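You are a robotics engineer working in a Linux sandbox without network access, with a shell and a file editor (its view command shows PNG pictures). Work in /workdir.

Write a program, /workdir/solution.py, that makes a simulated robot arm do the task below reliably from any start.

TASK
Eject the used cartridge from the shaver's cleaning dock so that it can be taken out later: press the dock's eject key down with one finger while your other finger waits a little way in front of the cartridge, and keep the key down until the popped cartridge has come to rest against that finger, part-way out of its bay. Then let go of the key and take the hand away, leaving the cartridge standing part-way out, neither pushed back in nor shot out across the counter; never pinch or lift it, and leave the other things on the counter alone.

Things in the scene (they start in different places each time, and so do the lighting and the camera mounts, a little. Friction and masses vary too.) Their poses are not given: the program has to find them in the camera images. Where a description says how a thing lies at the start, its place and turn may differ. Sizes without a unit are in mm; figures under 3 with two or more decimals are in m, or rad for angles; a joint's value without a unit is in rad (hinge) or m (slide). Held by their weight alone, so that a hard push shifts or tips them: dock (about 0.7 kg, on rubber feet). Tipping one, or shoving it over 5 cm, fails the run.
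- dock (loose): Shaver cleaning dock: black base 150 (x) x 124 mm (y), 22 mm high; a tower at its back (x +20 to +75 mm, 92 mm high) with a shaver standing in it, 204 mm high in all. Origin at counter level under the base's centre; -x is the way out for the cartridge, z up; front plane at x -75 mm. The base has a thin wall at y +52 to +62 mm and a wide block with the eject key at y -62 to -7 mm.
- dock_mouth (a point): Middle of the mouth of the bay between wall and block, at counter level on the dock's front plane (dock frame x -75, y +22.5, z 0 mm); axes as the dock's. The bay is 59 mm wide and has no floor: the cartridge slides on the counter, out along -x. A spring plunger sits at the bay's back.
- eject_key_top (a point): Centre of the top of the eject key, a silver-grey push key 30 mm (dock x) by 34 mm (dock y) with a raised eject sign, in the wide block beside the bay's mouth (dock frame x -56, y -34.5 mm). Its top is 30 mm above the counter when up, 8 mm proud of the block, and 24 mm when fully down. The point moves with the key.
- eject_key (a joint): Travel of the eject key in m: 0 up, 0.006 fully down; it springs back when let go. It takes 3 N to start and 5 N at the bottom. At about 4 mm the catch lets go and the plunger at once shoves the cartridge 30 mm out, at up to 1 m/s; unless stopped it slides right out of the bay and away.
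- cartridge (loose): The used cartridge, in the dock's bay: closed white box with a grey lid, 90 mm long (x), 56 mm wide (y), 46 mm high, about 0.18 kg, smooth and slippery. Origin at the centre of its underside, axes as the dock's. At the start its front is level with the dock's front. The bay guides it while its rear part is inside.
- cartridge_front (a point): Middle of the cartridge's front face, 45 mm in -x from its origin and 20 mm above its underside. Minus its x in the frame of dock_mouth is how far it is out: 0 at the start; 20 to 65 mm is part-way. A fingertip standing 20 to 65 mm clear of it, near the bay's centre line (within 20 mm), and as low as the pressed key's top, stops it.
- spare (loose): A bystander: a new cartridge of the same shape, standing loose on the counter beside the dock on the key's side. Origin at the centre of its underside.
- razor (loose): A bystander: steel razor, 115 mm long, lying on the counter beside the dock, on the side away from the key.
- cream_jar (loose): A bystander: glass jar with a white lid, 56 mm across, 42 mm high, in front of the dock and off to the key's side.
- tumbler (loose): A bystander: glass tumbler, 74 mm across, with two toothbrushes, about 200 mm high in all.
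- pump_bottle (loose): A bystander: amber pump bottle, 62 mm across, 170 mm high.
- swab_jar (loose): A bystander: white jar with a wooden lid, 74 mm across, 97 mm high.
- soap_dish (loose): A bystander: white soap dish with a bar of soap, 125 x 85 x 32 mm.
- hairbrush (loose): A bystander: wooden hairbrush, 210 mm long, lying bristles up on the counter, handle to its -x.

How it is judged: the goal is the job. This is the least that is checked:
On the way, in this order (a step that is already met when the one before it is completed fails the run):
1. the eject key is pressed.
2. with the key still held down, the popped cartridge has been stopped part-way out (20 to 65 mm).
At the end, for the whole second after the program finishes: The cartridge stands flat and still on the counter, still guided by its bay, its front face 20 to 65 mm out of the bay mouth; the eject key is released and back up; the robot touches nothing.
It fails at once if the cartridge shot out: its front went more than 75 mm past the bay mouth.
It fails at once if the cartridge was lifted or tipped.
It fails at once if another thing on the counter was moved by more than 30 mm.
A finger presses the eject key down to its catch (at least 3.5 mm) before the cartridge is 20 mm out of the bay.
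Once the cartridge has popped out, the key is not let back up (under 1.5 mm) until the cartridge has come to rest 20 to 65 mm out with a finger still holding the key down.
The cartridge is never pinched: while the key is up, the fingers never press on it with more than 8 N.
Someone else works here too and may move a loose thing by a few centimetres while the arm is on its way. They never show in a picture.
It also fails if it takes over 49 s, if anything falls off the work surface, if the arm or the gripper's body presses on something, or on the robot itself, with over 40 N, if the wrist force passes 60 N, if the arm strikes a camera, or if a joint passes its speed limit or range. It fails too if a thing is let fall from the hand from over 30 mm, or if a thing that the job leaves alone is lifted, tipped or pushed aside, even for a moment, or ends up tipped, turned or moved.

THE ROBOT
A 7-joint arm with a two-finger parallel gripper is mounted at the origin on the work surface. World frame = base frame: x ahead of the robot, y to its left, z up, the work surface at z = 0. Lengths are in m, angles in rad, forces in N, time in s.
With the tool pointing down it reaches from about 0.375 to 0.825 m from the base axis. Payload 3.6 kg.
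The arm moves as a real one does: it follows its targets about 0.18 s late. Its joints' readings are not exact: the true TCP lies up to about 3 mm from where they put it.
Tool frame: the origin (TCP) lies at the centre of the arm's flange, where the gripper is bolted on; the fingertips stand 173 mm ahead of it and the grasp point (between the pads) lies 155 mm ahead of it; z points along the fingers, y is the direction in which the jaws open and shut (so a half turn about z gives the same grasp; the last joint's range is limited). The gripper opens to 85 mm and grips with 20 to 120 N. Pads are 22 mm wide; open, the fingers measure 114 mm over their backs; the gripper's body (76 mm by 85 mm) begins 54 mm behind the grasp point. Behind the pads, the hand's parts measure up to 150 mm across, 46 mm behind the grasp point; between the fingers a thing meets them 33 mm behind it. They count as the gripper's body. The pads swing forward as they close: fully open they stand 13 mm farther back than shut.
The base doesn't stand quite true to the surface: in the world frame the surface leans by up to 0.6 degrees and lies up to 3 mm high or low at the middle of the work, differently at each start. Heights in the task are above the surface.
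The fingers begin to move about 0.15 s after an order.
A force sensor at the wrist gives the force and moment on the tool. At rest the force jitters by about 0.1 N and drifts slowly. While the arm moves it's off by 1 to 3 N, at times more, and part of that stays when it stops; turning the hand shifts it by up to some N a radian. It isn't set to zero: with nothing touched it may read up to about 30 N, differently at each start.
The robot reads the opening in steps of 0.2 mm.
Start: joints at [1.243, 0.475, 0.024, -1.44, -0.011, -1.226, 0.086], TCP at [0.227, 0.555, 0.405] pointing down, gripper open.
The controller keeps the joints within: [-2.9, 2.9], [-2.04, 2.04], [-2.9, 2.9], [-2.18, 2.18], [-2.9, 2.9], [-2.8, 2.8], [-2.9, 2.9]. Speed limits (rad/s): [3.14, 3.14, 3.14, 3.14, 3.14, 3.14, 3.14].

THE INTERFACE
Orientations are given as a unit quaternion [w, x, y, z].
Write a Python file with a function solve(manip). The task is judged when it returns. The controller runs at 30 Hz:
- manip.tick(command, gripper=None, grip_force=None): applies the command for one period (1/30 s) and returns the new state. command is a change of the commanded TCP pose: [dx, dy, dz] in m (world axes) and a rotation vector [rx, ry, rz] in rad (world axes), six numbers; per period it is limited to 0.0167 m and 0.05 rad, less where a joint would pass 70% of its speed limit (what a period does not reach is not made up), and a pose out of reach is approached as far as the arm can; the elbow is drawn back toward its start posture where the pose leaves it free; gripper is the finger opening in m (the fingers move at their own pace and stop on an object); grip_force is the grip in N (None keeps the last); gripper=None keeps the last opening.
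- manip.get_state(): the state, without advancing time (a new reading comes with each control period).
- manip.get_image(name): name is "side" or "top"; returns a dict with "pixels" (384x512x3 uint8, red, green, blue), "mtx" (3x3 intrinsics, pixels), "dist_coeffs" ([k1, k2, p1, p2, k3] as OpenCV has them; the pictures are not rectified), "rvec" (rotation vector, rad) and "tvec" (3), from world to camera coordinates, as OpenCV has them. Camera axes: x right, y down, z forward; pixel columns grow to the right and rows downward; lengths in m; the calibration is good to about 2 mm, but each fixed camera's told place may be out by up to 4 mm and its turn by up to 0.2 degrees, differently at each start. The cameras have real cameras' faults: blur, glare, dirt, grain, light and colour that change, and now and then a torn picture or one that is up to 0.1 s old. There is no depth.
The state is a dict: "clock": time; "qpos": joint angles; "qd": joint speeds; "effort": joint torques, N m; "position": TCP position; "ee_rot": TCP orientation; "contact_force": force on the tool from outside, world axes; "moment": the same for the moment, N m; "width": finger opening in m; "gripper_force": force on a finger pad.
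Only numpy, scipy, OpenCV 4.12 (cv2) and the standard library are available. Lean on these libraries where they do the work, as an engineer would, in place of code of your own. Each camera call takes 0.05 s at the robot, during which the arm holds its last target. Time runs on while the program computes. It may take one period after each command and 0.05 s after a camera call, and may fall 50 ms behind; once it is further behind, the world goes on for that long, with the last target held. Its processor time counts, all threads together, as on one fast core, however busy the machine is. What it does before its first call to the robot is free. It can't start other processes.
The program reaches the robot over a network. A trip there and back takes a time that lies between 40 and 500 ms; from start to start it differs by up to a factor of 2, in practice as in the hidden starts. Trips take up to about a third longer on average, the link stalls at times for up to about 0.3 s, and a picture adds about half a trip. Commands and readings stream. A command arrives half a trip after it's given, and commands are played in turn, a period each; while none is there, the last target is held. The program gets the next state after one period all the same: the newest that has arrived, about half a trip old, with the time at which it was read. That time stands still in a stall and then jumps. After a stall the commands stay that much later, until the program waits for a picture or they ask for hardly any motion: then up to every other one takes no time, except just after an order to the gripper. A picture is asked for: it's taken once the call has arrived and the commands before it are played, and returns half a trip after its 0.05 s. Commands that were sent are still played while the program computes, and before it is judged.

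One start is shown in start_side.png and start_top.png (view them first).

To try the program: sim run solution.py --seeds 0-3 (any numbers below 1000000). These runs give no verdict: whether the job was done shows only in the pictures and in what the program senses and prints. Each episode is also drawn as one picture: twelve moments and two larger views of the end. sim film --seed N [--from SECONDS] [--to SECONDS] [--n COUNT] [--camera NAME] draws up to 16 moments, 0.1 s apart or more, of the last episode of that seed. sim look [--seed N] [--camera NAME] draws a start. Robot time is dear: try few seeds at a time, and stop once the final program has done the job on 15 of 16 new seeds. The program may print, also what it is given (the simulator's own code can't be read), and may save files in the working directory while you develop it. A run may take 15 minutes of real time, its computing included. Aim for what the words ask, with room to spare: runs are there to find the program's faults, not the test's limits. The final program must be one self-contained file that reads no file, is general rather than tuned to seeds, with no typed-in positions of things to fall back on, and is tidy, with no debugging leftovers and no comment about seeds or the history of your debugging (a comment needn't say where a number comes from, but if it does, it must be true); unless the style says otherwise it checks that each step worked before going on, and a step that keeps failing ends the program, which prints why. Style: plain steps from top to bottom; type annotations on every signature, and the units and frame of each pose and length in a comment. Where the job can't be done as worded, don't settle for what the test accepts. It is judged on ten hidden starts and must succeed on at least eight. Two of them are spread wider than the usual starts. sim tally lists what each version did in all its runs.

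View /workdir/start_side.png

View /workdir/start_top.png

```bash
cd /workdir; ls -la; sim --help; sim run --help; sim look --help; sim film --help; nproc; python3 -c "import cv2,scipy;print(cv2.__version__,scipy.__version__)"
```

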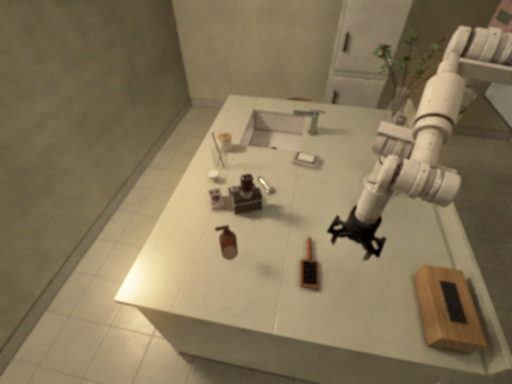

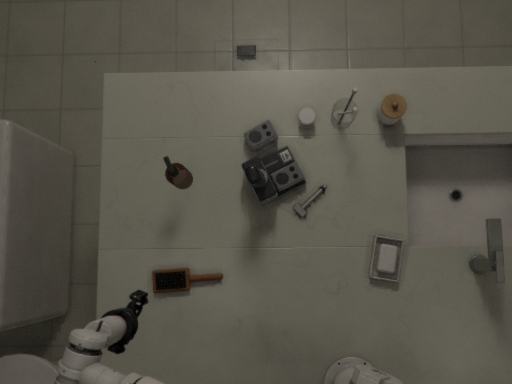

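```text
total 460
drwxr-xr-x  3 agent agent   4096 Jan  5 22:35 .
drwxr-xr-x 23 root  root    4096 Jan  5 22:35 ..
drwxr-xr-x  2 agent agent   4096 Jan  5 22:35 pics
-rw-r--r--  1 agent agent 239424 Jan  1  1970 start_side.png
-rw-r--r--  1 agent agent 214131 Jan  1  1970 start_top.png
usage: sim [-h] {run,look,film,tally} ...

positional arguments:
  {run,look,film,tally}

options:
  -h, --help            show this help message and exit
usage: sim run [-h] [--seeds SEEDS] [--film] program

positional arguments:
  program

options:
  -h, --help     show this help message and exit
  --seeds SEEDS
  --film
usage: sim look [-h] [--seed SEED] [--camera CAMERA]

options:
  -h, --help       show this help message and exit
  --seed SEED
  --camera CAMERA
usage: sim film [-h] [--seed SEED] [--from START] [--to STOP] [--n N]
                [--camera CAMERA]

options:
  -h, --help       show this help message and exit
  --seed SEED
  --from START
  --to STOP
  --n N
  --camera CAMERA
4
4.12.0 1.16.1
```

```bash
cd /workdir; mkdir -p dev data; cat > dev/cap.py <<'E'
import numpy as np, pickle, os, time
def solve(manip):
    s=manip.get_state(); print(s)
    d={'s':s,'top':[],'side':[]}
    for i in range(4):
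        for n in('top','side'):
            d[n].append(manip.get_image(n)); print(manip.get_state()['clock'])
    for n in ('top','side'): print({k:v for k,v in d[n][0].items() if k!='pixels'})
    k=len(os.listdir('data'))
    pickle.dump(d,open(f'data/cap{k}.pkl','wb'))
E
sim run dev/cap.py --seeds 0; ls data pics; sim look --seed 1; sim look --seed 2 --camera top; ls pics
python3 -c "
import cv2,numpy as np
a=cv2.imread('start_top.png')[105:235,215:345];b=cv2.imread('start_side.png')[130:260,180:310]
cv2.imwrite('dev/z.png',cv2.resize(np.hstack([a,b]),None,fx=6,fy=6,interpolation=cv2.INTER_CUBIC))"
```

View /workdir/dev/z.png

```text
seed 0: ran (3.28 s)
  peaks (forces smoothed over 0.04 s; joint_speed as a share of its limit): {'wrist_N': 0.18, 'joint_speed': 0.0}
  printed:
    {'clock': 0.0, 'qpos': array([ 1.24157186,  0.47923064,  0.02641734, -1.44374644, -0.00820423,
           -1.22408435,  0.08455314]), 'qd': array([-0.00150722, -0.00155678, -0.00103939,  0.00057204,  0.00019442,
            0.00226967,  0.00050275]), 'effort': array([-2.55755880e-01, -3.71561532e+01, -2.47160884e+00,  1.35621246e+01,
           -1.21542550e+00,  5.67597699e-05,  8.57583260e-03]), 'position': array([0.22645901, 0.55560732, 0.40084129]), 'ee_rot': array([-8.80918078e-05,  8.29902018e-01,  5.57898375e-01, -3.46926837e-03]), 'contact_force': array([ 2.81968917,  5.13647216, -8.58553968]), 'moment': array([ 0.12336574, -0.16271757, -0.0586689 ]), 'gripper_force': 0.0, 'width': 0.08543999999999999}
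    0.1833
    0.4333
    0.6833
    0.9333
    1.1667
    1.4167
    1.6667
    1.9167
    {'mtx': array([[484.05333333,   0.        , 268.94      ],
           [  0.        , 484.05333333, 202.91333333],
           [  0.        ,   0.        ,   1.        ]]), 'dist_coeffs': array([-0.0024,  0.    ,  0.    ,  0.    ,  0.    ]), 'rvec': array([ 2.13582481, -2.1491451 ,  0.15525653]), 'tvec': array([0.21571568, 0.55373478, 1.38756203])}
    {'mtx': array([[266.97142857,   0.        , 258.7       ],
           [  0.        , 266.97142857, 196.52857143],
           [  0.        ,   0.        ,   1.        ]]), 'dist_coeffs': array([-0.0309,  0.    ,  0.    ,  0.    ,  0.    ]), 'rvec': array([ 0.32331381, -2.84647921,  1.11111829]), 'tvec': array([ 0.58779204, -0.02282237,  1.24477626])}
1 run
data:
cap0.pkl

pics:
picture: /workdir/pics/look_1.png
picture: /workdir/pics/look_2.png
look_1.png
look_2.png
```

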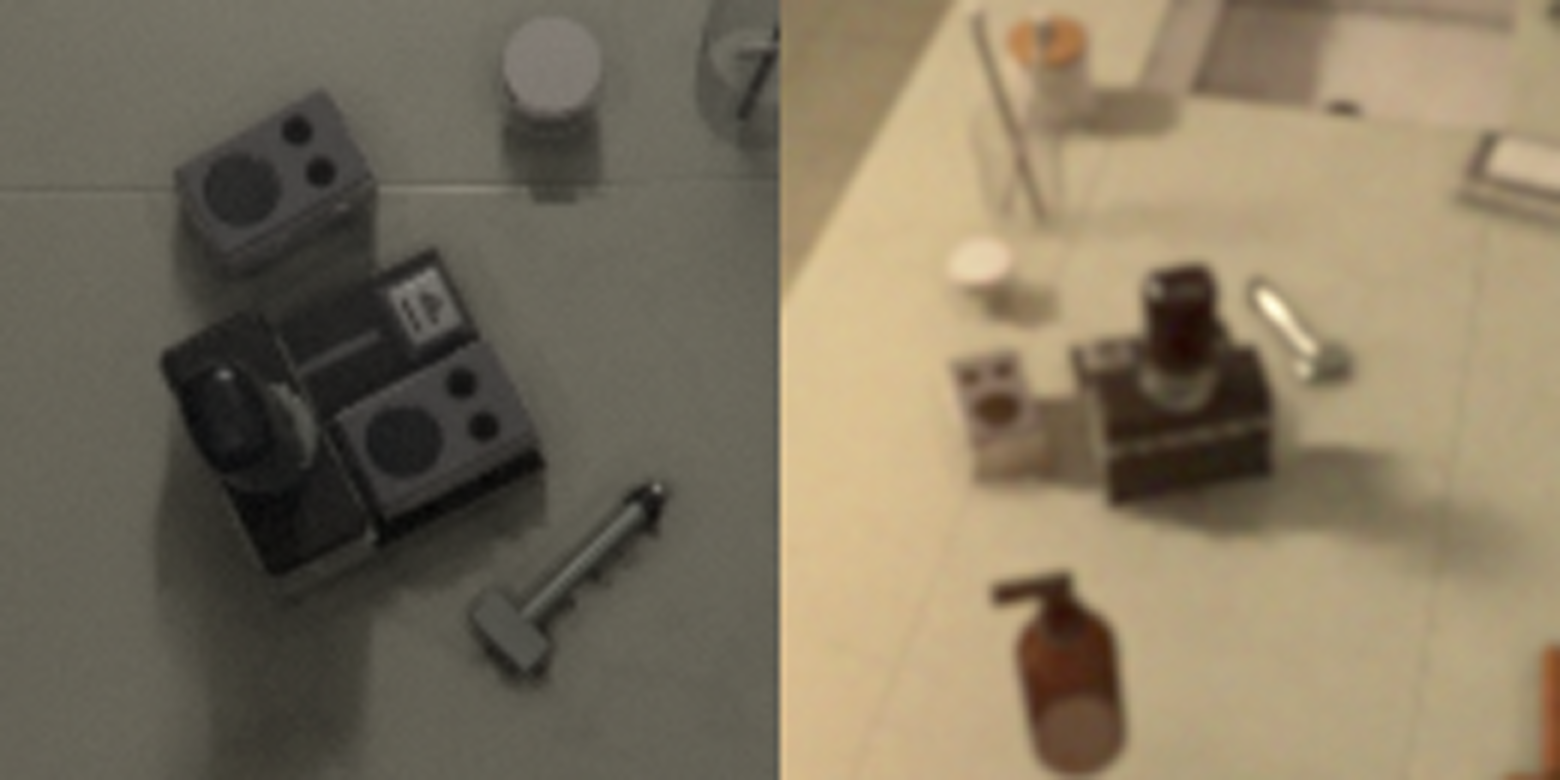

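```bash
cd /workdir; for s in 0 1 2 3 4 5 6 7 8 9 10 11; do sim look --seed $s --camera top >/dev/null; done; python3 -c "
import cv2,numpy as np
I=[cv2.imread(f'pics/look_{s}.png') for s in range(12)];print(I[0].shape)
cv2.imwrite('dev/z.png',np.vstack([np.hstack(I[i:i+4]) for i in (0,4,8)]))"; sim tally
```

View /workdir/dev/z.png

```text
version 1, dev/cap.py: 1 runs, on seeds 0; peak wrist force 0 N, highest fall 0 mm, largest shift of a thing to be left alone 0 mm
The program as it stands hasn't run.
[ WARN:0@0.010] global loadsave.cpp:275 findDecoder imread_('pics/look_0.png'): can't open/read file: check file path/integrity
Traceback (most recent call last):
  File "<string>", line 3, in <module>
    I=[cv2.imread(f'pics/look_{s}.png') for s in range(12)];print(I[0].shape)
                                                                  ^^^^^^^^^^
AttributeError: 'NoneType' object has no attribute 'shape'
```

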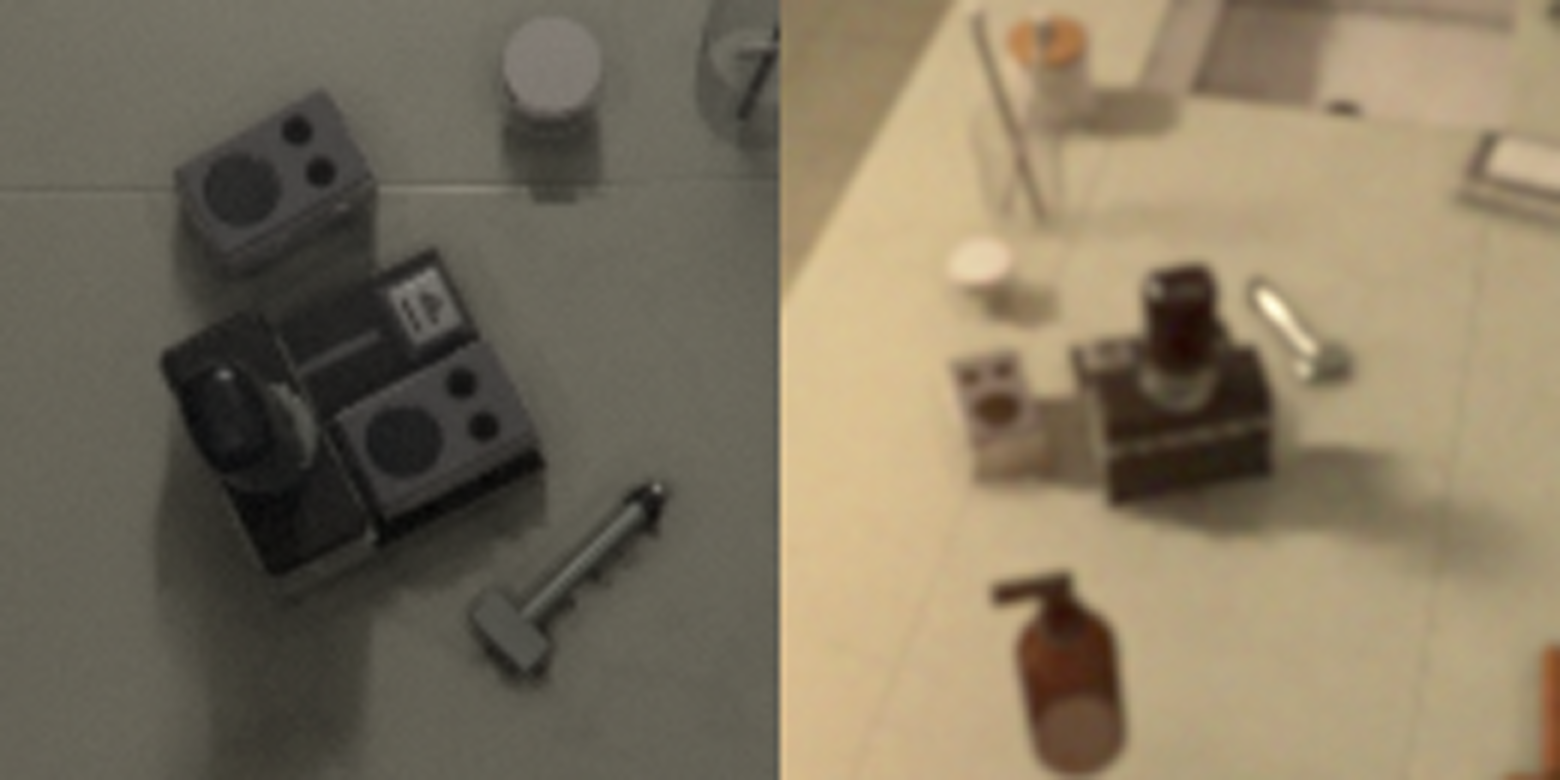

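```bash
cd /workdir; ls pics; python3 -c "
import cv2,numpy as np
I=[cv2.imread(f'pics/look_{s+3}.png') for s in range(12)];print(I[0].shape)
cv2.imwrite('dev/z.png',np.vstack([np.hstack(I[i:i+4]) for i in (0,4,8)]))"
```

View /workdir/dev/z.png

```text
look_1.png
look_10.png
look_11.png
look_12.png
look_13.png
look_14.png
look_2.png
look_3.png
look_4.png
look_5.png
look_6.png
look_7.png
look_8.png
look_9.png
(384, 512, 3)
```

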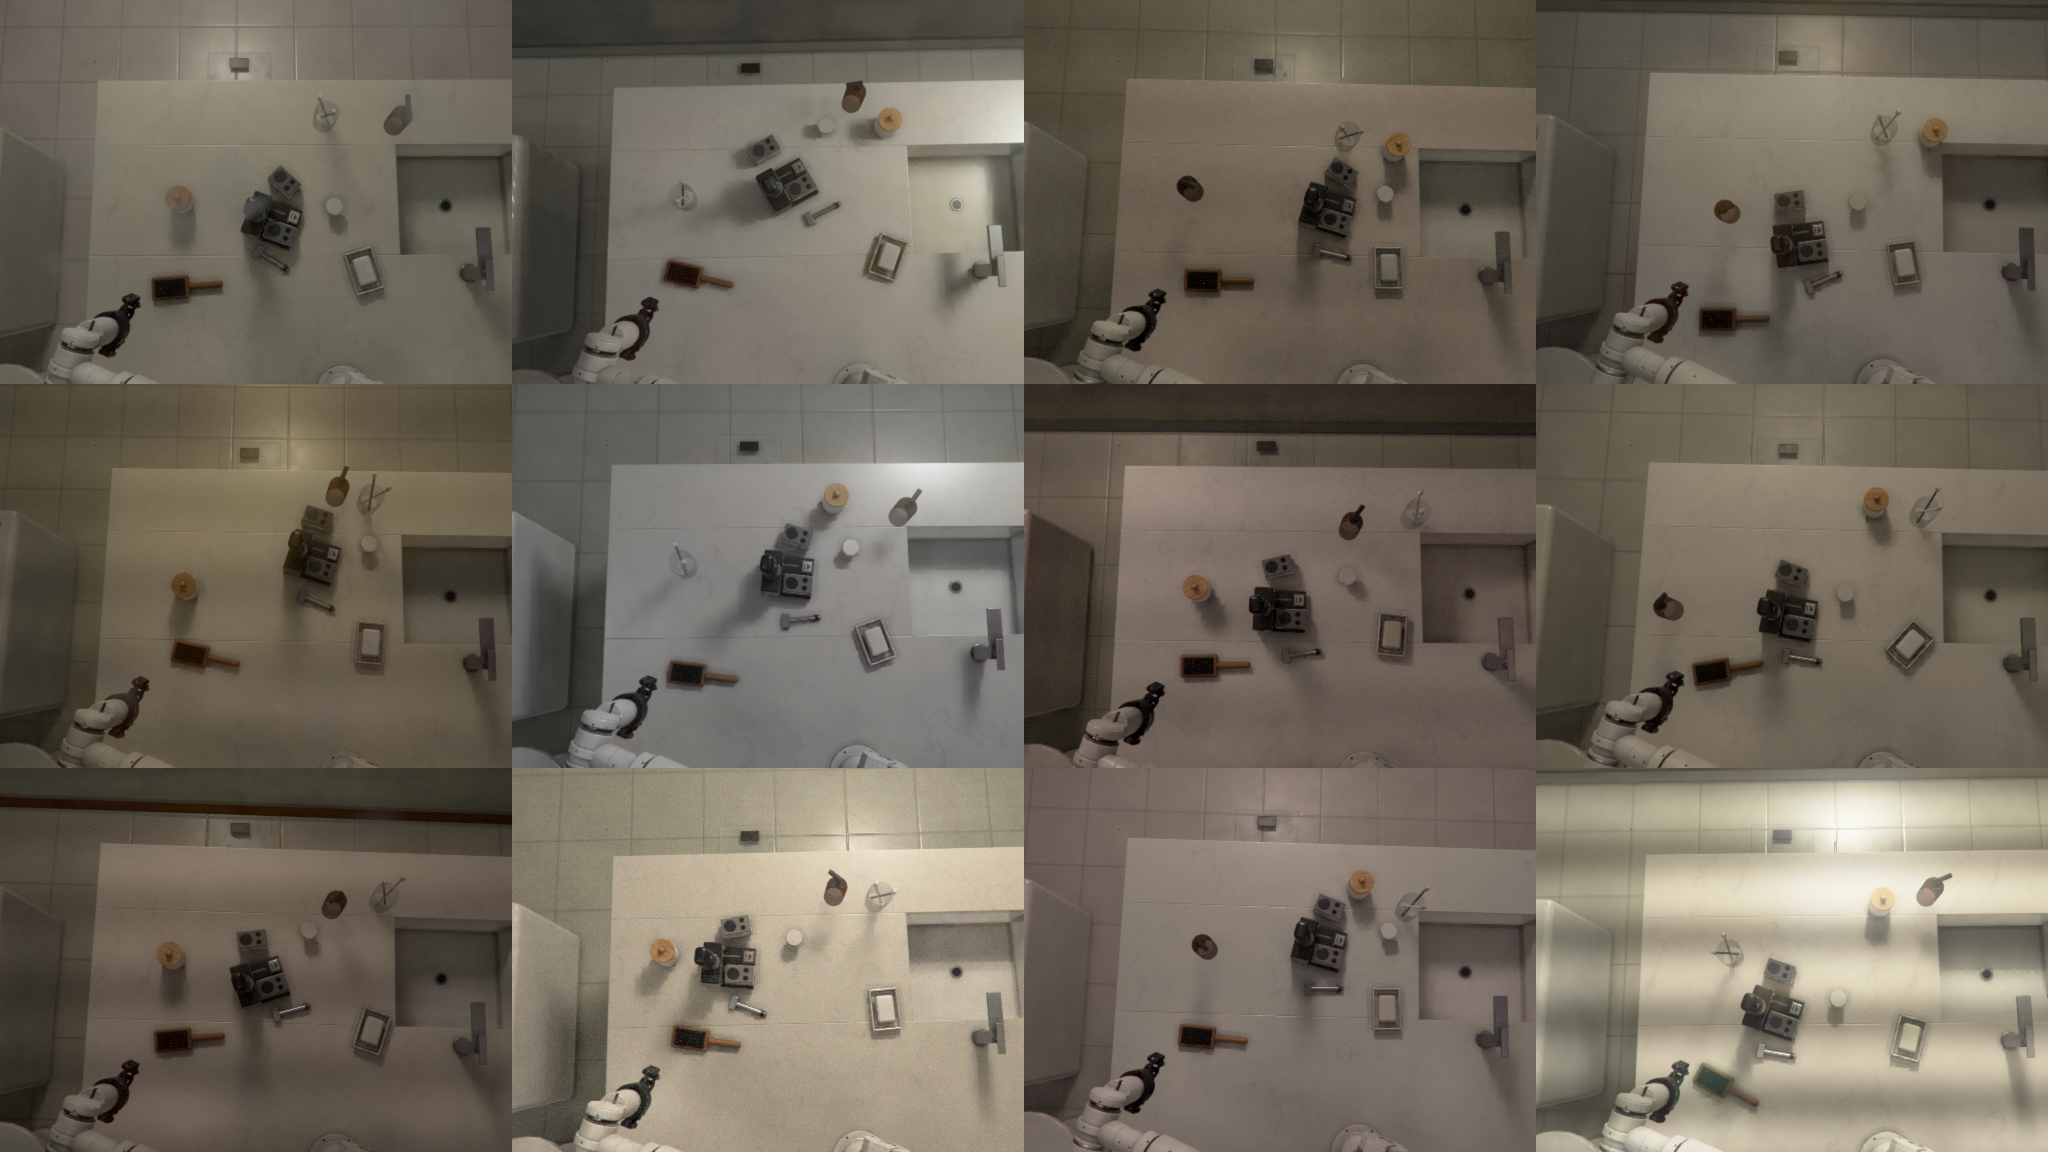

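```bash
cd /workdir; sim run dev/cap.py --seeds 5 >/dev/null; sim run dev/cap.py --seeds 9 > /dev/null; cat > dev/rect.py <<'E'
import cv2,numpy as np,pickle
out=[]
for k,px in enumerate([(272,222),(275,193),(214,199)]):
    d=pickle.load(open(f'data/cap{k}.pkl','rb'))
    for n in('side','top'):
        c=d[n][0];R=cv2.Rodrigues(c['rvec'])[0];C=-R.T@c['tvec'];print(n,C,c['mtx'].ravel()[[0,2,5]],c['dist_coeffs'])
    r=R.T@np.linalg.solve(c['mtx'],[*px,1]);p=C+r*(0.03-C[2])/r[2];print(p)
    im=np.mean([x['pixels'] for x in d['top']],0).astype('f4')
    u,v=np.meshgrid(np.arange(-300,300)*.0004,np.arange(-300,300)*.0004)
    P=np.stack([p[0]-v,p[1]-u,0*u+.046],-1).reshape(-1,3)
    q=cv2.projectPoints(P,c['rvec'],c['tvec'],c['mtx'],c['dist_coeffs'])[0].reshape(600,600,2).astype('f4')
    a=cv2.remap(im,q,None,cv2.INTER_CUBIC);a=(np.clip(a/a.max(),0,1)**.7*255)
    c=d['side'][0];im=np.mean([x['pixels'] for x in d['side']],0).astype('f4')
    q=cv2.projectPoints(p[None]+[0,0,.04],c['rvec'],c['tvec'],c['mtx'],c['dist_coeffs'])[0].ravel().astype(int)
    b=cv2.resize(im[q[1]-40:q[1]+40,q[0]-40:q[0]+40],(600,600),interpolation=cv2.INTER_CUBIC);b=(np.clip(b/b.max(),0,1)**.7*255)
    out.append(np.vstack([a,b]))
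cv2.imwrite('dev/z.png',np.hstack(out)[...,::-1])
E
python3 dev/rect.py
```

View /workdir/dev/z.png

```text
side [0.39554486 0.96939597 0.89403803] [266.97142857 258.7        196.52857143] [-0.0309  0.      0.      0.      0.    ]
top [0.34358995 0.20746306 1.45512504] [484.05333333 268.94       202.91333333] [-0.0024  0.      0.      0.      0.    ]
[0.49963671 0.20358972 0.03      ]
side [0.37919715 0.97797699 0.91136458] [266.97142857 258.7        196.52857143] [-0.0309  0.      0.      0.      0.    ]
top [0.33749214 0.22527741 1.46571272] [484.05333333 268.94       202.91333333] [-0.0024  0.      0.      0.      0.    ]
[0.57635489 0.19704761 0.03      ]
side [0.41498868 0.99349658 0.90791561] [266.97142857 258.7        196.52857143] [-0.0309  0.      0.      0.      0.    ]
top [0.34631267 0.22950368 1.47945611] [484.05333333 268.94       202.91333333] [-0.0024  0.      0.      0.      0.    ]
[0.57949967 0.38482098 0.03      ]
[ WARN:0@0.489] global loadsave.cpp:1063 imwrite_ Unsupported depth image for selected encoder is fallbacked to CV_8U.
```

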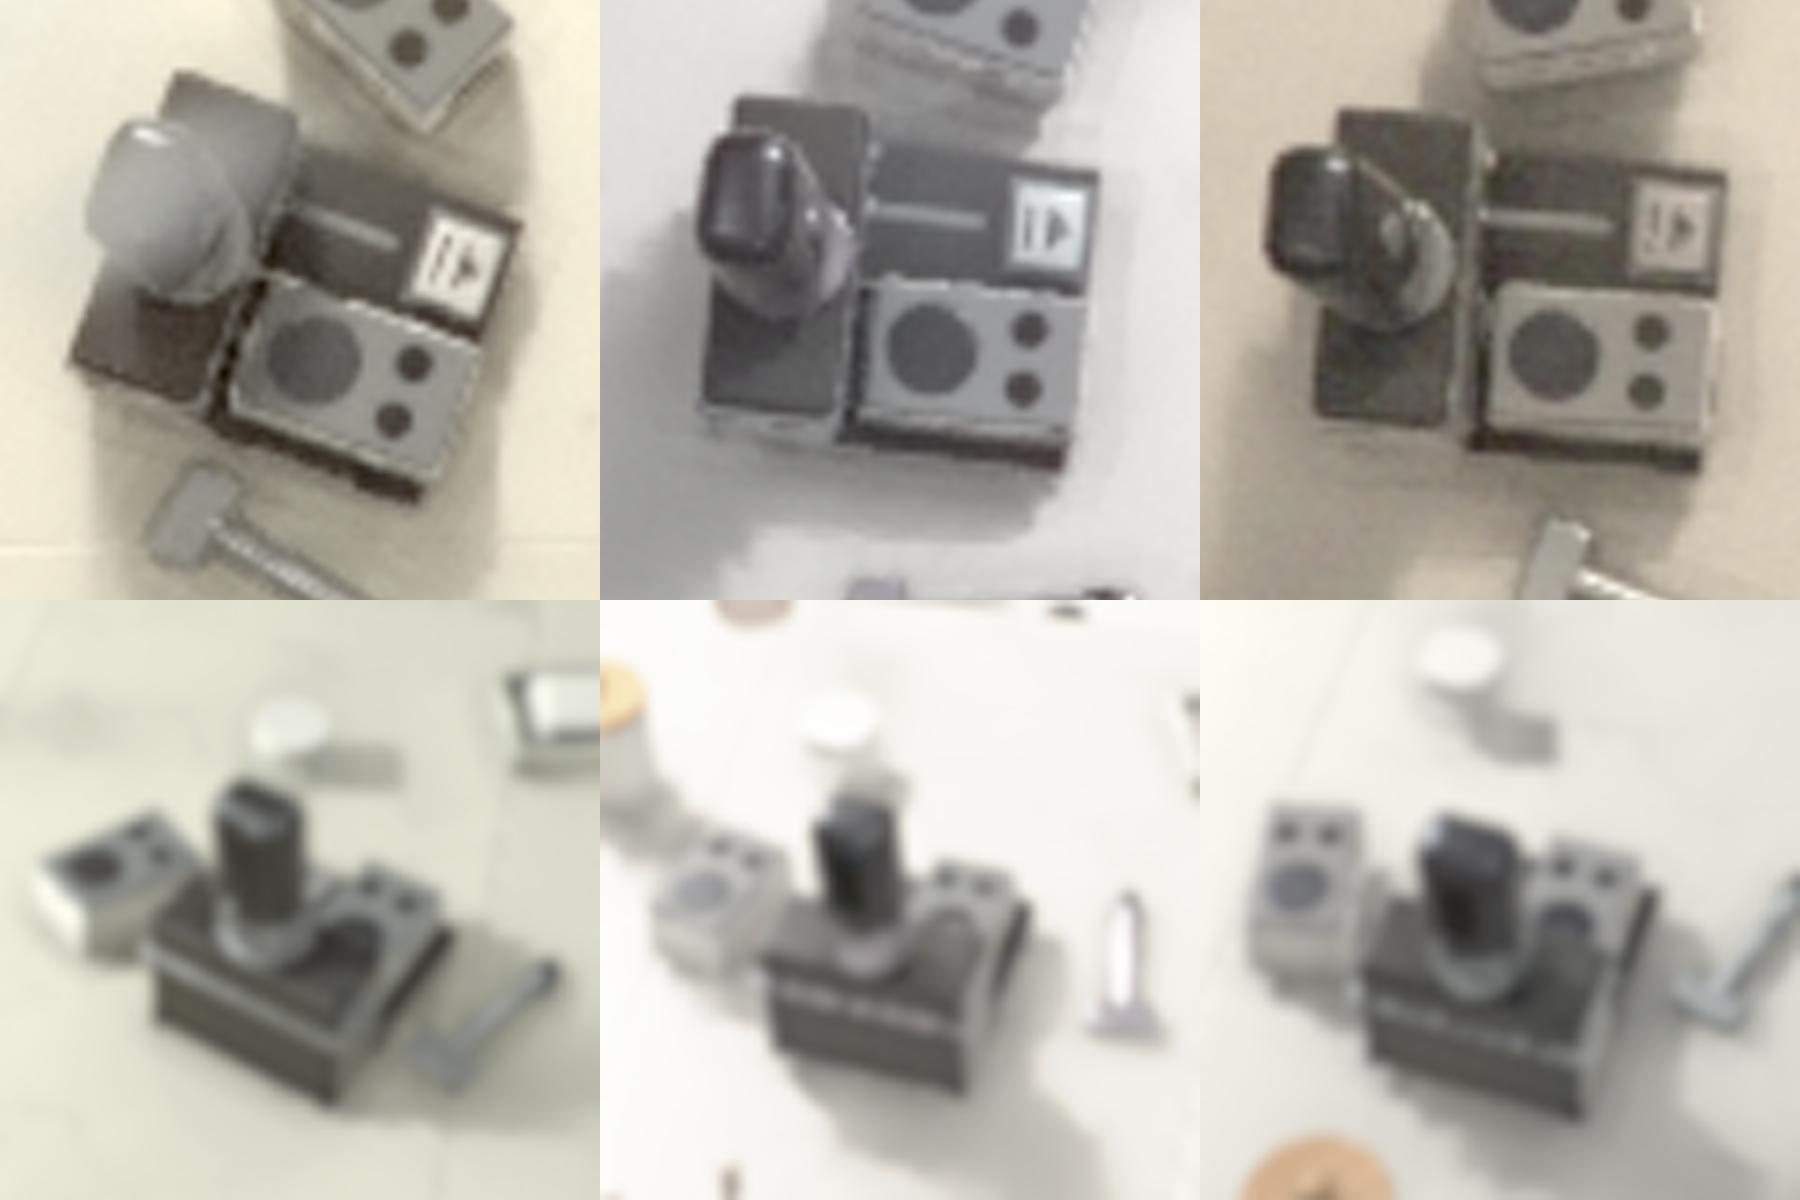

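```bash
cd /workdir; cat > dev/vis.py <<'E'
from dataclasses import dataclass
from typing import Any

import cv2
import numpy as np
from scipy.ndimage import map_coordinates
from scipy.optimize import minimize
from scipy.spatial.transform import Rotation

Array = np.ndarray
Rect = tuple[float, float, float, float]  # x min, x max, y min, y max: m, dock frame

# The dock with the cartridge fully in: m, dock frame.
BASE: Rect = (-0.075, 0.075, -0.062, 0.062)
TOWER: Rect = (0.020, 0.075, -0.062, 0.062)
SHAVER: Rect = (0.026, 0.080, -0.026, 0.026)
KEY: Rect = (-0.071, -0.041, -0.0515, -0.0175)
STRIPE: Rect = (-0.030, 0.015, -0.037, -0.032)  # light line on the block, behind the key
LID: Rect = (-0.075, 0.015, -0.0055, 0.0505)
LID_DISCS = ((-0.014, 0.0225, 0.018), (-0.052, 0.0105, 0.0075), (-0.052, 0.0345, 0.0075))  # x, y, radius
BASE_Z, KEY_Z, LID_Z, TOWER_Z, SHAVER_Z = 0.022, 0.030, 0.046, 0.092, 0.204

EDGE_STEP = 0.003  # m between samples along an edge
EDGE_REACH = 0.003  # m from an edge to the samples on its two sides


@dataclass
class View:
    """A picture and its calibration."""

    shade: Array  # logarithm of the brightness, so that differences are contrasts
    mtx: Array  # pixels
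    dist: Array
    rvec: Array  # rad, world to camera
    tvec: Array  # m, world to camera

    def centre(self) -> Array:
        """The camera's place: m, world frame."""
        return -Rotation.from_rotvec(self.rvec).inv().apply(self.tvec)

    def sample(self, points: Array) -> Array:
        """The shade seen at points (..., 3): m, world frame."""
        pixels = cv2.projectPoints(points.reshape(-1, 3), self.rvec, self.tvec, self.mtx, self.dist)[0]
        shades = map_coordinates(self.shade, pixels[:, 0, ::-1].T, order=1, mode="nearest")
        return shades.reshape(points.shape[:-1])


def make_view(shots):
    grey = np.median([cv2.cvtColor(shot["pixels"], cv2.COLOR_RGB2GRAY) for shot in shots], axis=0)
    shade = np.log(cv2.GaussianBlur(grey, (0, 0), 0.6) + 10.0)
    return View(shade, *(np.array(shots[0][k], float) for k in ("mtx", "dist_coeffs", "rvec", "tvec")))


def to_world(dock: Array, points: Array) -> Array:
    """Carry points (..., 3), in m, from the dock frame to the world frame."""
    return points @ Rotation.from_euler("z", dock[2]).as_matrix().T + [dock[0], dock[1], 0.0]


def rect_edges(rect: Rect, z: float, light_inside: bool) -> Array:
    """Edges along a level rectangle at height z (m, dock frame)."""
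    x0, x1, y0, y1 = rect
    corners = np.array([[x0, y0, z], [x1, y0, z], [x1, y1, z], [x0, y1, z]])
    sides = []
    for start, end in zip(corners, np.roll(corners, -1, axis=0)):
        length = np.linalg.norm(end - start)
        points = np.linspace(start, end, round(length / EDGE_STEP) + 1)[1:-1]
        to_light = np.cross([0, 0, 1 if light_inside else -1], end - start) * EDGE_REACH / length
        sides.append(np.stack([points + to_light, points - to_light], axis=1))
    return np.concatenate(sides)


def disc_edges() -> Array:
    """Edges round the dark discs on the cartridge's lid."""
    rims = []
    for x, y, radius in LID_DISCS:
        angles = np.linspace(0, 2 * np.pi, round(2 * np.pi * radius / EDGE_STEP), endpoint=False)
        rays = np.column_stack([np.cos(angles), np.sin(angles), np.zeros_like(angles)])
        rims.append(np.stack([rays * (radius + EDGE_REACH), rays * (radius - EDGE_REACH)], axis=1) + [x, y, LID_Z])
    return np.concatenate(rims)


def behind_box(points: Array, eye: Array, rect: Rect, top: float) -> Array:
    """Which points are hidden from the eye by a box standing on the counter (all in m, dock frame)."""
    bounds = np.array([[rect[0], rect[2], 0.0], [rect[1], rect[3], top]])
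    crossings = (bounds[:, None] - points) / (eye - points)
    enter, leave = crossings.min(axis=0).max(axis=1), crossings.max(axis=0).min(axis=1)
    return leave > np.maximum(enter, 1e-4)


def dock_edges(view: View, dock: Array) -> Array:
    """The dock's edges that its own taller parts do not hide from this camera."""
    lid = rect_edges(LID, LID_Z, True)
    tower = rect_edges(TOWER, TOWER_Z, False)
    edges = np.concatenate([
        disc_edges(),
        rect_edges(KEY, KEY_Z, True),
        rect_edges(STRIPE, BASE_Z, True),
        rect_edges(BASE, BASE_Z, False),
        lid[lid[:, 1, 1] < LID[2]],  # only the side seen against the black block
        tower[tower[:, 0, 0] > TOWER[0]],  # only the sides seen against the counter
    ])
    eye = Rotation.from_euler("z", -dock[2]).apply(view.centre() - [dock[0], dock[1], 0.0])
    for rect, top in ((LID, LID_Z), (TOWER, TOWER_Z), (SHAVER, SHAVER_Z)):
        edges = edges[~behind_box(edges.mean(axis=1), eye, rect, top) & ~behind_box(edges[:, 1], eye, rect, top)]
    return edges


def edge_score(view: View, dock: Array, edges: Array) -> float:
    """How well the picture shows these edges at this dock pose: 0 not at all, 1 perfectly."""
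    light, dark = view.sample(to_world(dock, edges)).T
    return float(np.tanh((light - dark) / 0.4).mean())


def refine_dock(view: View, guess: Array) -> tuple[Array, float]:
    """The best fitting dock pose close to the guess, and its score."""
    edges = dock_edges(view, guess)
    unit = np.array([0.004, 0.004, 0.06])  # m, m, rad: steps that move the edges about equally
    fit = minimize(lambda step: -edge_score(view, guess + step * unit, edges), np.zeros(3), method="Nelder-Mead",
                   options={"initial_simplex": np.vstack([np.zeros(3), np.eye(3)]) - 0.25, "xatol": 0.03, "fatol": 1e-3})
    return guess + fit.x * unit, -fit.fun


def search_dock(view: View, centre: Array, reach: float, yaws: Array) -> tuple[Array, float]:
    """The best dock pose and its score, within reach (m) of centre (x, y: m, world frame), near the yaws (rad)."""
    cell, half = 0.003, 56  # m per cell of the flattened picture; cells from a template's middle to its rim
    count = round(reach / cell) + half
    axis = np.arange(-count, count + 1) * cell
    grid = np.stack(np.meshgrid(centre[0] + axis, centre[1] + axis, [LID_Z], indexing="ij"), axis=-1)[:, :, 0]
    flat = view.sample(grid).astype(np.float32)
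    slopes = np.tanh(np.dstack(np.gradient(cv2.GaussianBlur(flat, (0, 0), 0.8))) / 0.1)
    eye = view.centre()
    found = []
    for yaw in yaws:
        dock = np.array([centre[0], centre[1], yaw])
        edges = to_world(dock, dock_edges(view, dock))
        edges = (eye + (edges - eye) * (LID_Z - eye[2]) / (edges[..., 2:] - eye[2]))[..., :2]
        cells = np.clip(np.rint((edges.mean(axis=1) - centre) / cell).astype(int) + half, 0, 2 * half)
        template = np.zeros((2 * half + 1, 2 * half + 1, 2), np.float32)
        np.add.at(template, tuple(cells.T), (edges[:, 0] - edges[:, 1]) / len(edges))
        _, peak, _, (column, row) = cv2.minMaxLoc(cv2.matchTemplate(slopes, template, cv2.TM_CCORR))
        found.append((peak, np.array([*grid[row + half, column + half, :2], yaw])))
    found.sort(key=lambda item: -item[0])
    return max((refine_dock(view, guess) for _, guess in found[:3]), key=lambda fit: fit[1])
E
cat > dev/t1.py <<'E'
import sys,time,pickle;sys.path.insert(0,'dev')
from vis import *
cv2.setNumThreads(1)
def draw(v,d,px):
    e=to_world(d,dock_edges(v,d)).mean(1)
    q=cv2.projectPoints(e,v.rvec,v.tvec,v.mtx,v.dist)[0][:,0];c=q.mean(0).astype(int)
    im=cv2.getRectSubPix(px,(81,81),tuple(map(float,c)));im=(255*(im/im.max())**.7).astype('u1');im=cv2.resize(im,None,fx=5,fy=5,interpolation=cv2.INTER_CUBIC)
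    for p in q: cv2.circle(im,tuple(((p-c+40.5)*5).astype(int)),1,(255,0,0),-1)
    return im[...,::-1]
if __name__=='__main__':
  out=[]
  for k in range(3):
    d=pickle.load(open(f'data/cap{k}.pkl','rb'));t=time.process_time()
    v=make_view(d['top'][:3]);p,s=search_dock(v,np.array([.55,.15]),.42,np.radians(np.arange(0,360,6)));t1=time.process_time()
    w=make_view(d['side'][:3]);q,r=search_dock(w,p[:2],.03,p[2]+np.radians([-4,0,4]))
    print(p,s,(q-p)*1000,r,t1-t,time.process_time()-t1);out+=[draw(v,p,d['top'][0]['pixels']),draw(w,q,d['side'][0]['pixels'])]
  for f in [f'pics/look_{i}.png' for i in range(2,15)]+['start_top.png']:
    c=dict(d['top'][0]);c['pixels']=cv2.imread(f)[...,::-1].copy();v=make_view([c])
    p,s=search_dock(v,np.array([.55,.15]),.42,np.radians(np.arange(0,360,6)));print(p,s,search_dock(v,np.array([.55,.15]),.42,p[2]+np.radians(np.arange(30,330,6)))[1]);out.append(draw(v,p,c['pixels']))
  cv2.imwrite('dev/z.png',np.vstack([np.hstack(out[i:i+5]) for i in range(0,20,5)]))
E
python3 dev/t1.py
```

View /workdir/dev/z.png

```text
[0.50217008 0.2032277  1.2204952 ] 0.783607004691846 [-6.95509907  1.84539113 20.32160214] 0.41765408560515693 0.8133429560000001 0.05095719199999982
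[0.58084666 0.19593793 1.4614997 ] 0.7573957297748157 [1.00768867 8.86141884 5.40541923] 0.32038081925869866 0.6460385370000001 0.042926351999999834
[0.58130121 0.37509163 1.49203747] 0.7982199386229306 [-11.65775381  12.86971265 130.88293782] 0.434729207007832 0.6894514159999998 0.0458976670000002
[0.53688301 0.11614867 1.24995038] 0.8085976271550847 0.32166947271163665
[0.50740411 0.20974687 1.19627914] 0.761734464840041 0.3052815042806119
[0.61660501 0.19838812 2.04518411] 0.7309394091225633 0.27780552695868077
[0.53688301 0.11614867 1.24995038] 0.8085976271550847 0.32166947271163665
[0.44061083 0.23487457 1.68730468] 0.786279159506299 0.3611493082511976
[0.64715424 0.08515888 1.23519633] 0.6835719720268821 0.25364347382252145
[0.59775833 0.1979698  1.44954866] 0.760105098702224 0.2748111744311295
[0.49357511 0.25904837 1.51365974] 0.8582418107338041 0.41433172331944307
[0.47563712 0.26827413 1.35359864] 0.8132061704860092 0.3577243083580051
[0.53163782 0.24637728 1.86776578] 0.8117918788709662 0.3896685723719439
[0.58117489 0.37508716 1.49236825] 0.8007516886660575 0.2708656660725333
[0.63801064 0.13697525 1.30328231] 0.7709947863356792 0.2858235026285121
[0.43814504 0.31449238 1.21897883] 0.6534040256712971 0.27062667850024746
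[0.65172407 0.20056449 2.01487524] 0.6669477797199952 0.2831580675033305
```

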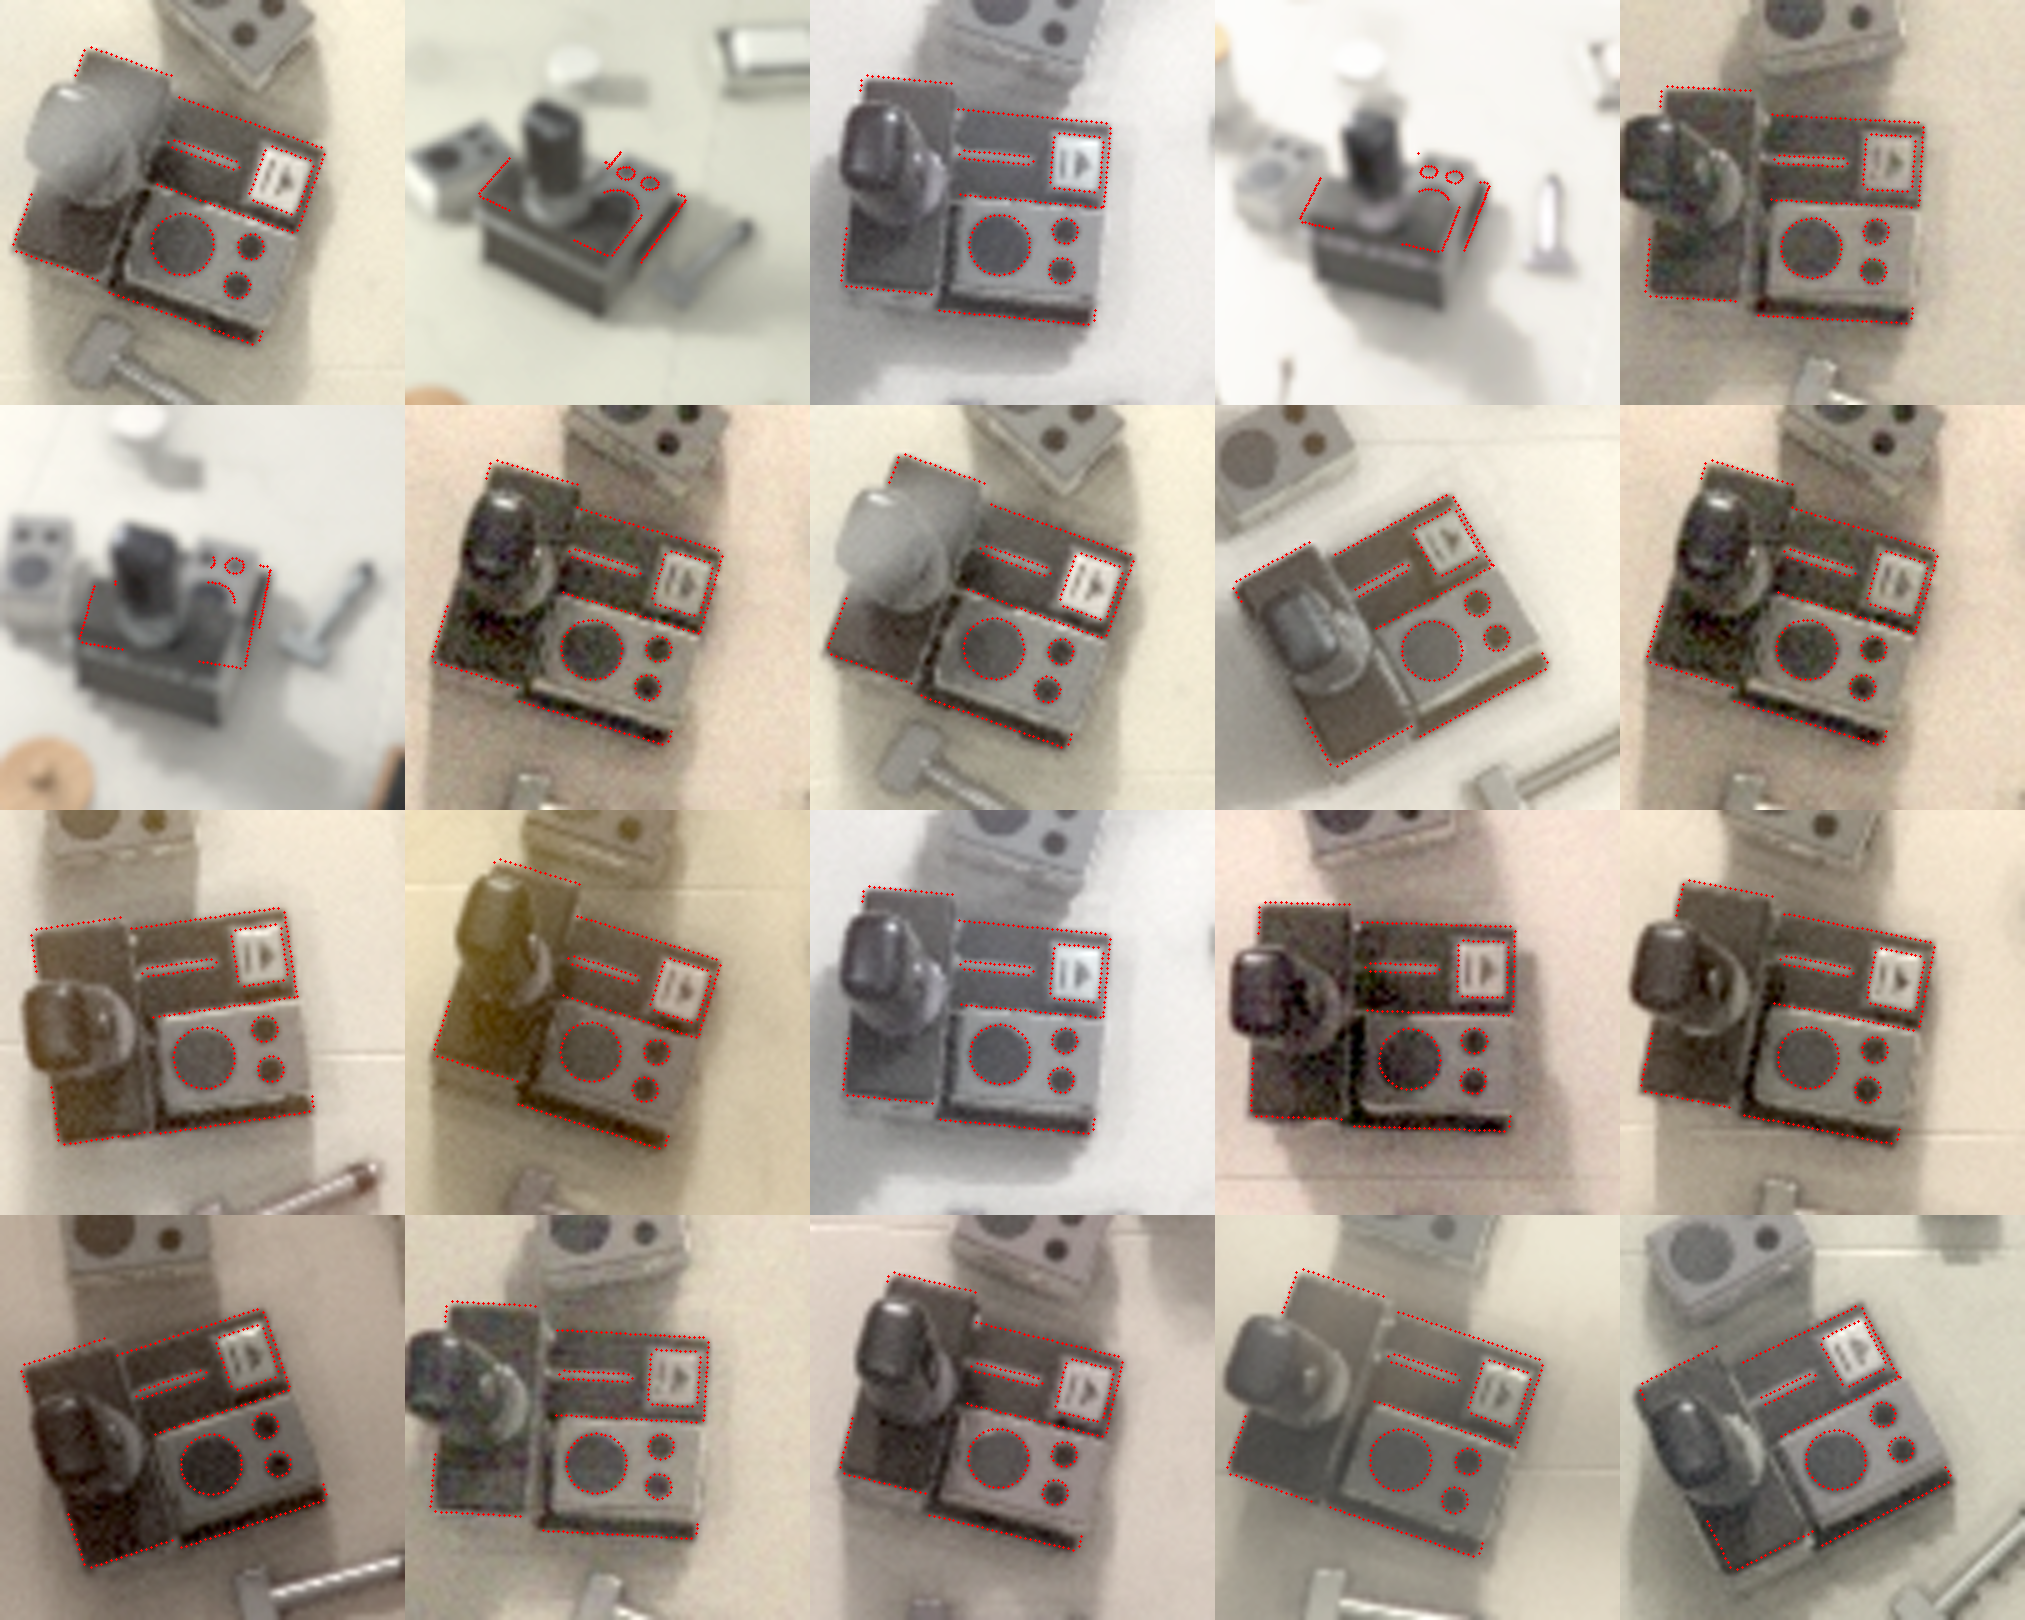

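```bash
cd /workdir; cat > dev/rec.py <<'E'


import pickle as _pk, os as _os
_solve = solve
class _Rec:
    def __init__(s, m): s.m=m; s.log=[]; s.img=[]
    def tick(s, c, gripper=None, grip_force=None):
        r=s.m.tick(c, gripper=gripper, grip_force=grip_force); s.log.append((np.array(c),r)); return r
    def get_state(s): return s.m.get_state()
    def get_image(s,n):
        r=s.m.get_image(n); s.img.append((n,s.m.get_state(),r)); return r
def solve(manip):
    r=_Rec(manip)
    try: _solve(r)
    finally:
        f='data/run_%05d.pkl'%(abs(r.img[0][2]['tvec'][0])*1e7%1e5); print(f)
        _pk.dump((r.log,r.img),open(f,'wb'))
E
cat > dev/exp.py <<'E'

def glide(m,d,r,T):
    n=int(T*30);s=np.diff((1-np.cos(np.linspace(0,np.pi,n+1)))/2)
    for k in s: m.tick(np.r_[d,r]*k)
def wait(m,T):
    return [m.tick(np.zeros(6)) for _ in range(int(T*30))][-1]
def go(m,p,R,T):
    s=m.get_state();r=(R*Rotation.from_quat(s['ee_rot'],scalar_first=True).inv()).as_rotvec()
    glide(m,p-s['position'],r,T);s=wait(m,1);print('err',(s['position']-p)*1000,(R*Rotation.from_quat(s['ee_rot'],scalar_first=True).inv()).magnitude(),s['qpos'].round(2),s['width'])
def solve(m):
    v=make_view([m.get_image('top')]);d,s=search_dock(v,np.array([.55,.15]),.42,np.radians(np.arange(0,360,6)));print(d,s)
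    m.tick(np.zeros(6),gripper=.08,grip_force=40)
    th=np.radians(38)
    def pose(z):
        p=to_world(d,np.array([-.056-.0435*np.cos(th),-.0345+.0435*np.sin(th),z+.162]))
        a=d[2]+np.pi-th
        return p,Rotation.from_euler('xz',[np.pi,a+np.pi/2])
    go(m,*pose(.25),2.5)
    m.get_image('side');v=make_view([m.get_image('top')]);e,s=search_dock(v,d[:2],.08,d[2]+np.radians(np.arange(-30,31,6)));print(e,s)
    if s>.4:d=e
    go(m,*pose(.06),1.5)
    m.get_image('side');v=make_view([m.get_image('top')]);e,s=search_dock(v,d[:2],.08,d[2]+np.radians(np.arange(-30,31,6)));print(e,s)
    if s>.4:d=e
    go(m,*pose(.048),.7)
    f0=m.get_state()['contact_force']
    for i in range(330):
        s=m.tick([0,0,-.004/30,0,0,0])
        if s['contact_force'][2]-f0[2]>8:break
    wait(m,1.5);m.get_image('side');m.get_image('top')
    glide(m,[0,0,.01],[0,0,0],1);glide(m,[0,0,.22],[0,0,0],2);glide(m,[0,-.12,0],[0,0,0],1);wait(m,.5);m.get_image('side');m.get_image('top')
E
cat dev/vis.py dev/exp.py dev/rec.py > dev/e1.py; sim run dev/e1.py --seeds 9; ls pics
```

```text
seed 9: ran (25.88 s, 0.88 s of it while the program computed)
  peaks (forces smoothed over 0.04 s; joint_speed as a share of its limit): {'wrist_N': 17.37, 'joint_speed': 0.31}
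  printed:
    [0.58117037 0.37510481 1.49324703] 0.8027442302806851
    err [4.11698273 0.19047927 1.2517203 ] 0.007309417453067564 [ 0.63  0.62 -0.19 -1.21  0.11 -1.33  1.19] 0.07992199999999999
    [0.64874464 0.32602691 1.7913649 ] 0.21844992546062664
    err [-0.04390322 -0.04847241 -1.52106233] 0.002352101582410256 [ 0.56  0.76 -0.05 -1.47  0.04 -0.92  1.23] 0.07992199999999999
    [0.5814629  0.37557809 1.51051295] 0.25840223684086183
    err [-0.02722066 -0.02924771 -0.68055998] 0.0010462560451040617 [ 0.53  0.77 -0.01 -1.48  0.01 -0.89  1.26] 0.07992199999999999
    data/run_32361.pkl
seed 9 drawn, picture: /workdir/pics/film_4_9.png
1 run
film_4_9.png
look_1.png
look_10.png
look_11.png
look_12.png
look_13.png
look_14.png
look_2.png
look_3.png
look_4.png
look_5.png
look_6.png
look_7.png
look_8.png
look_9.png
```

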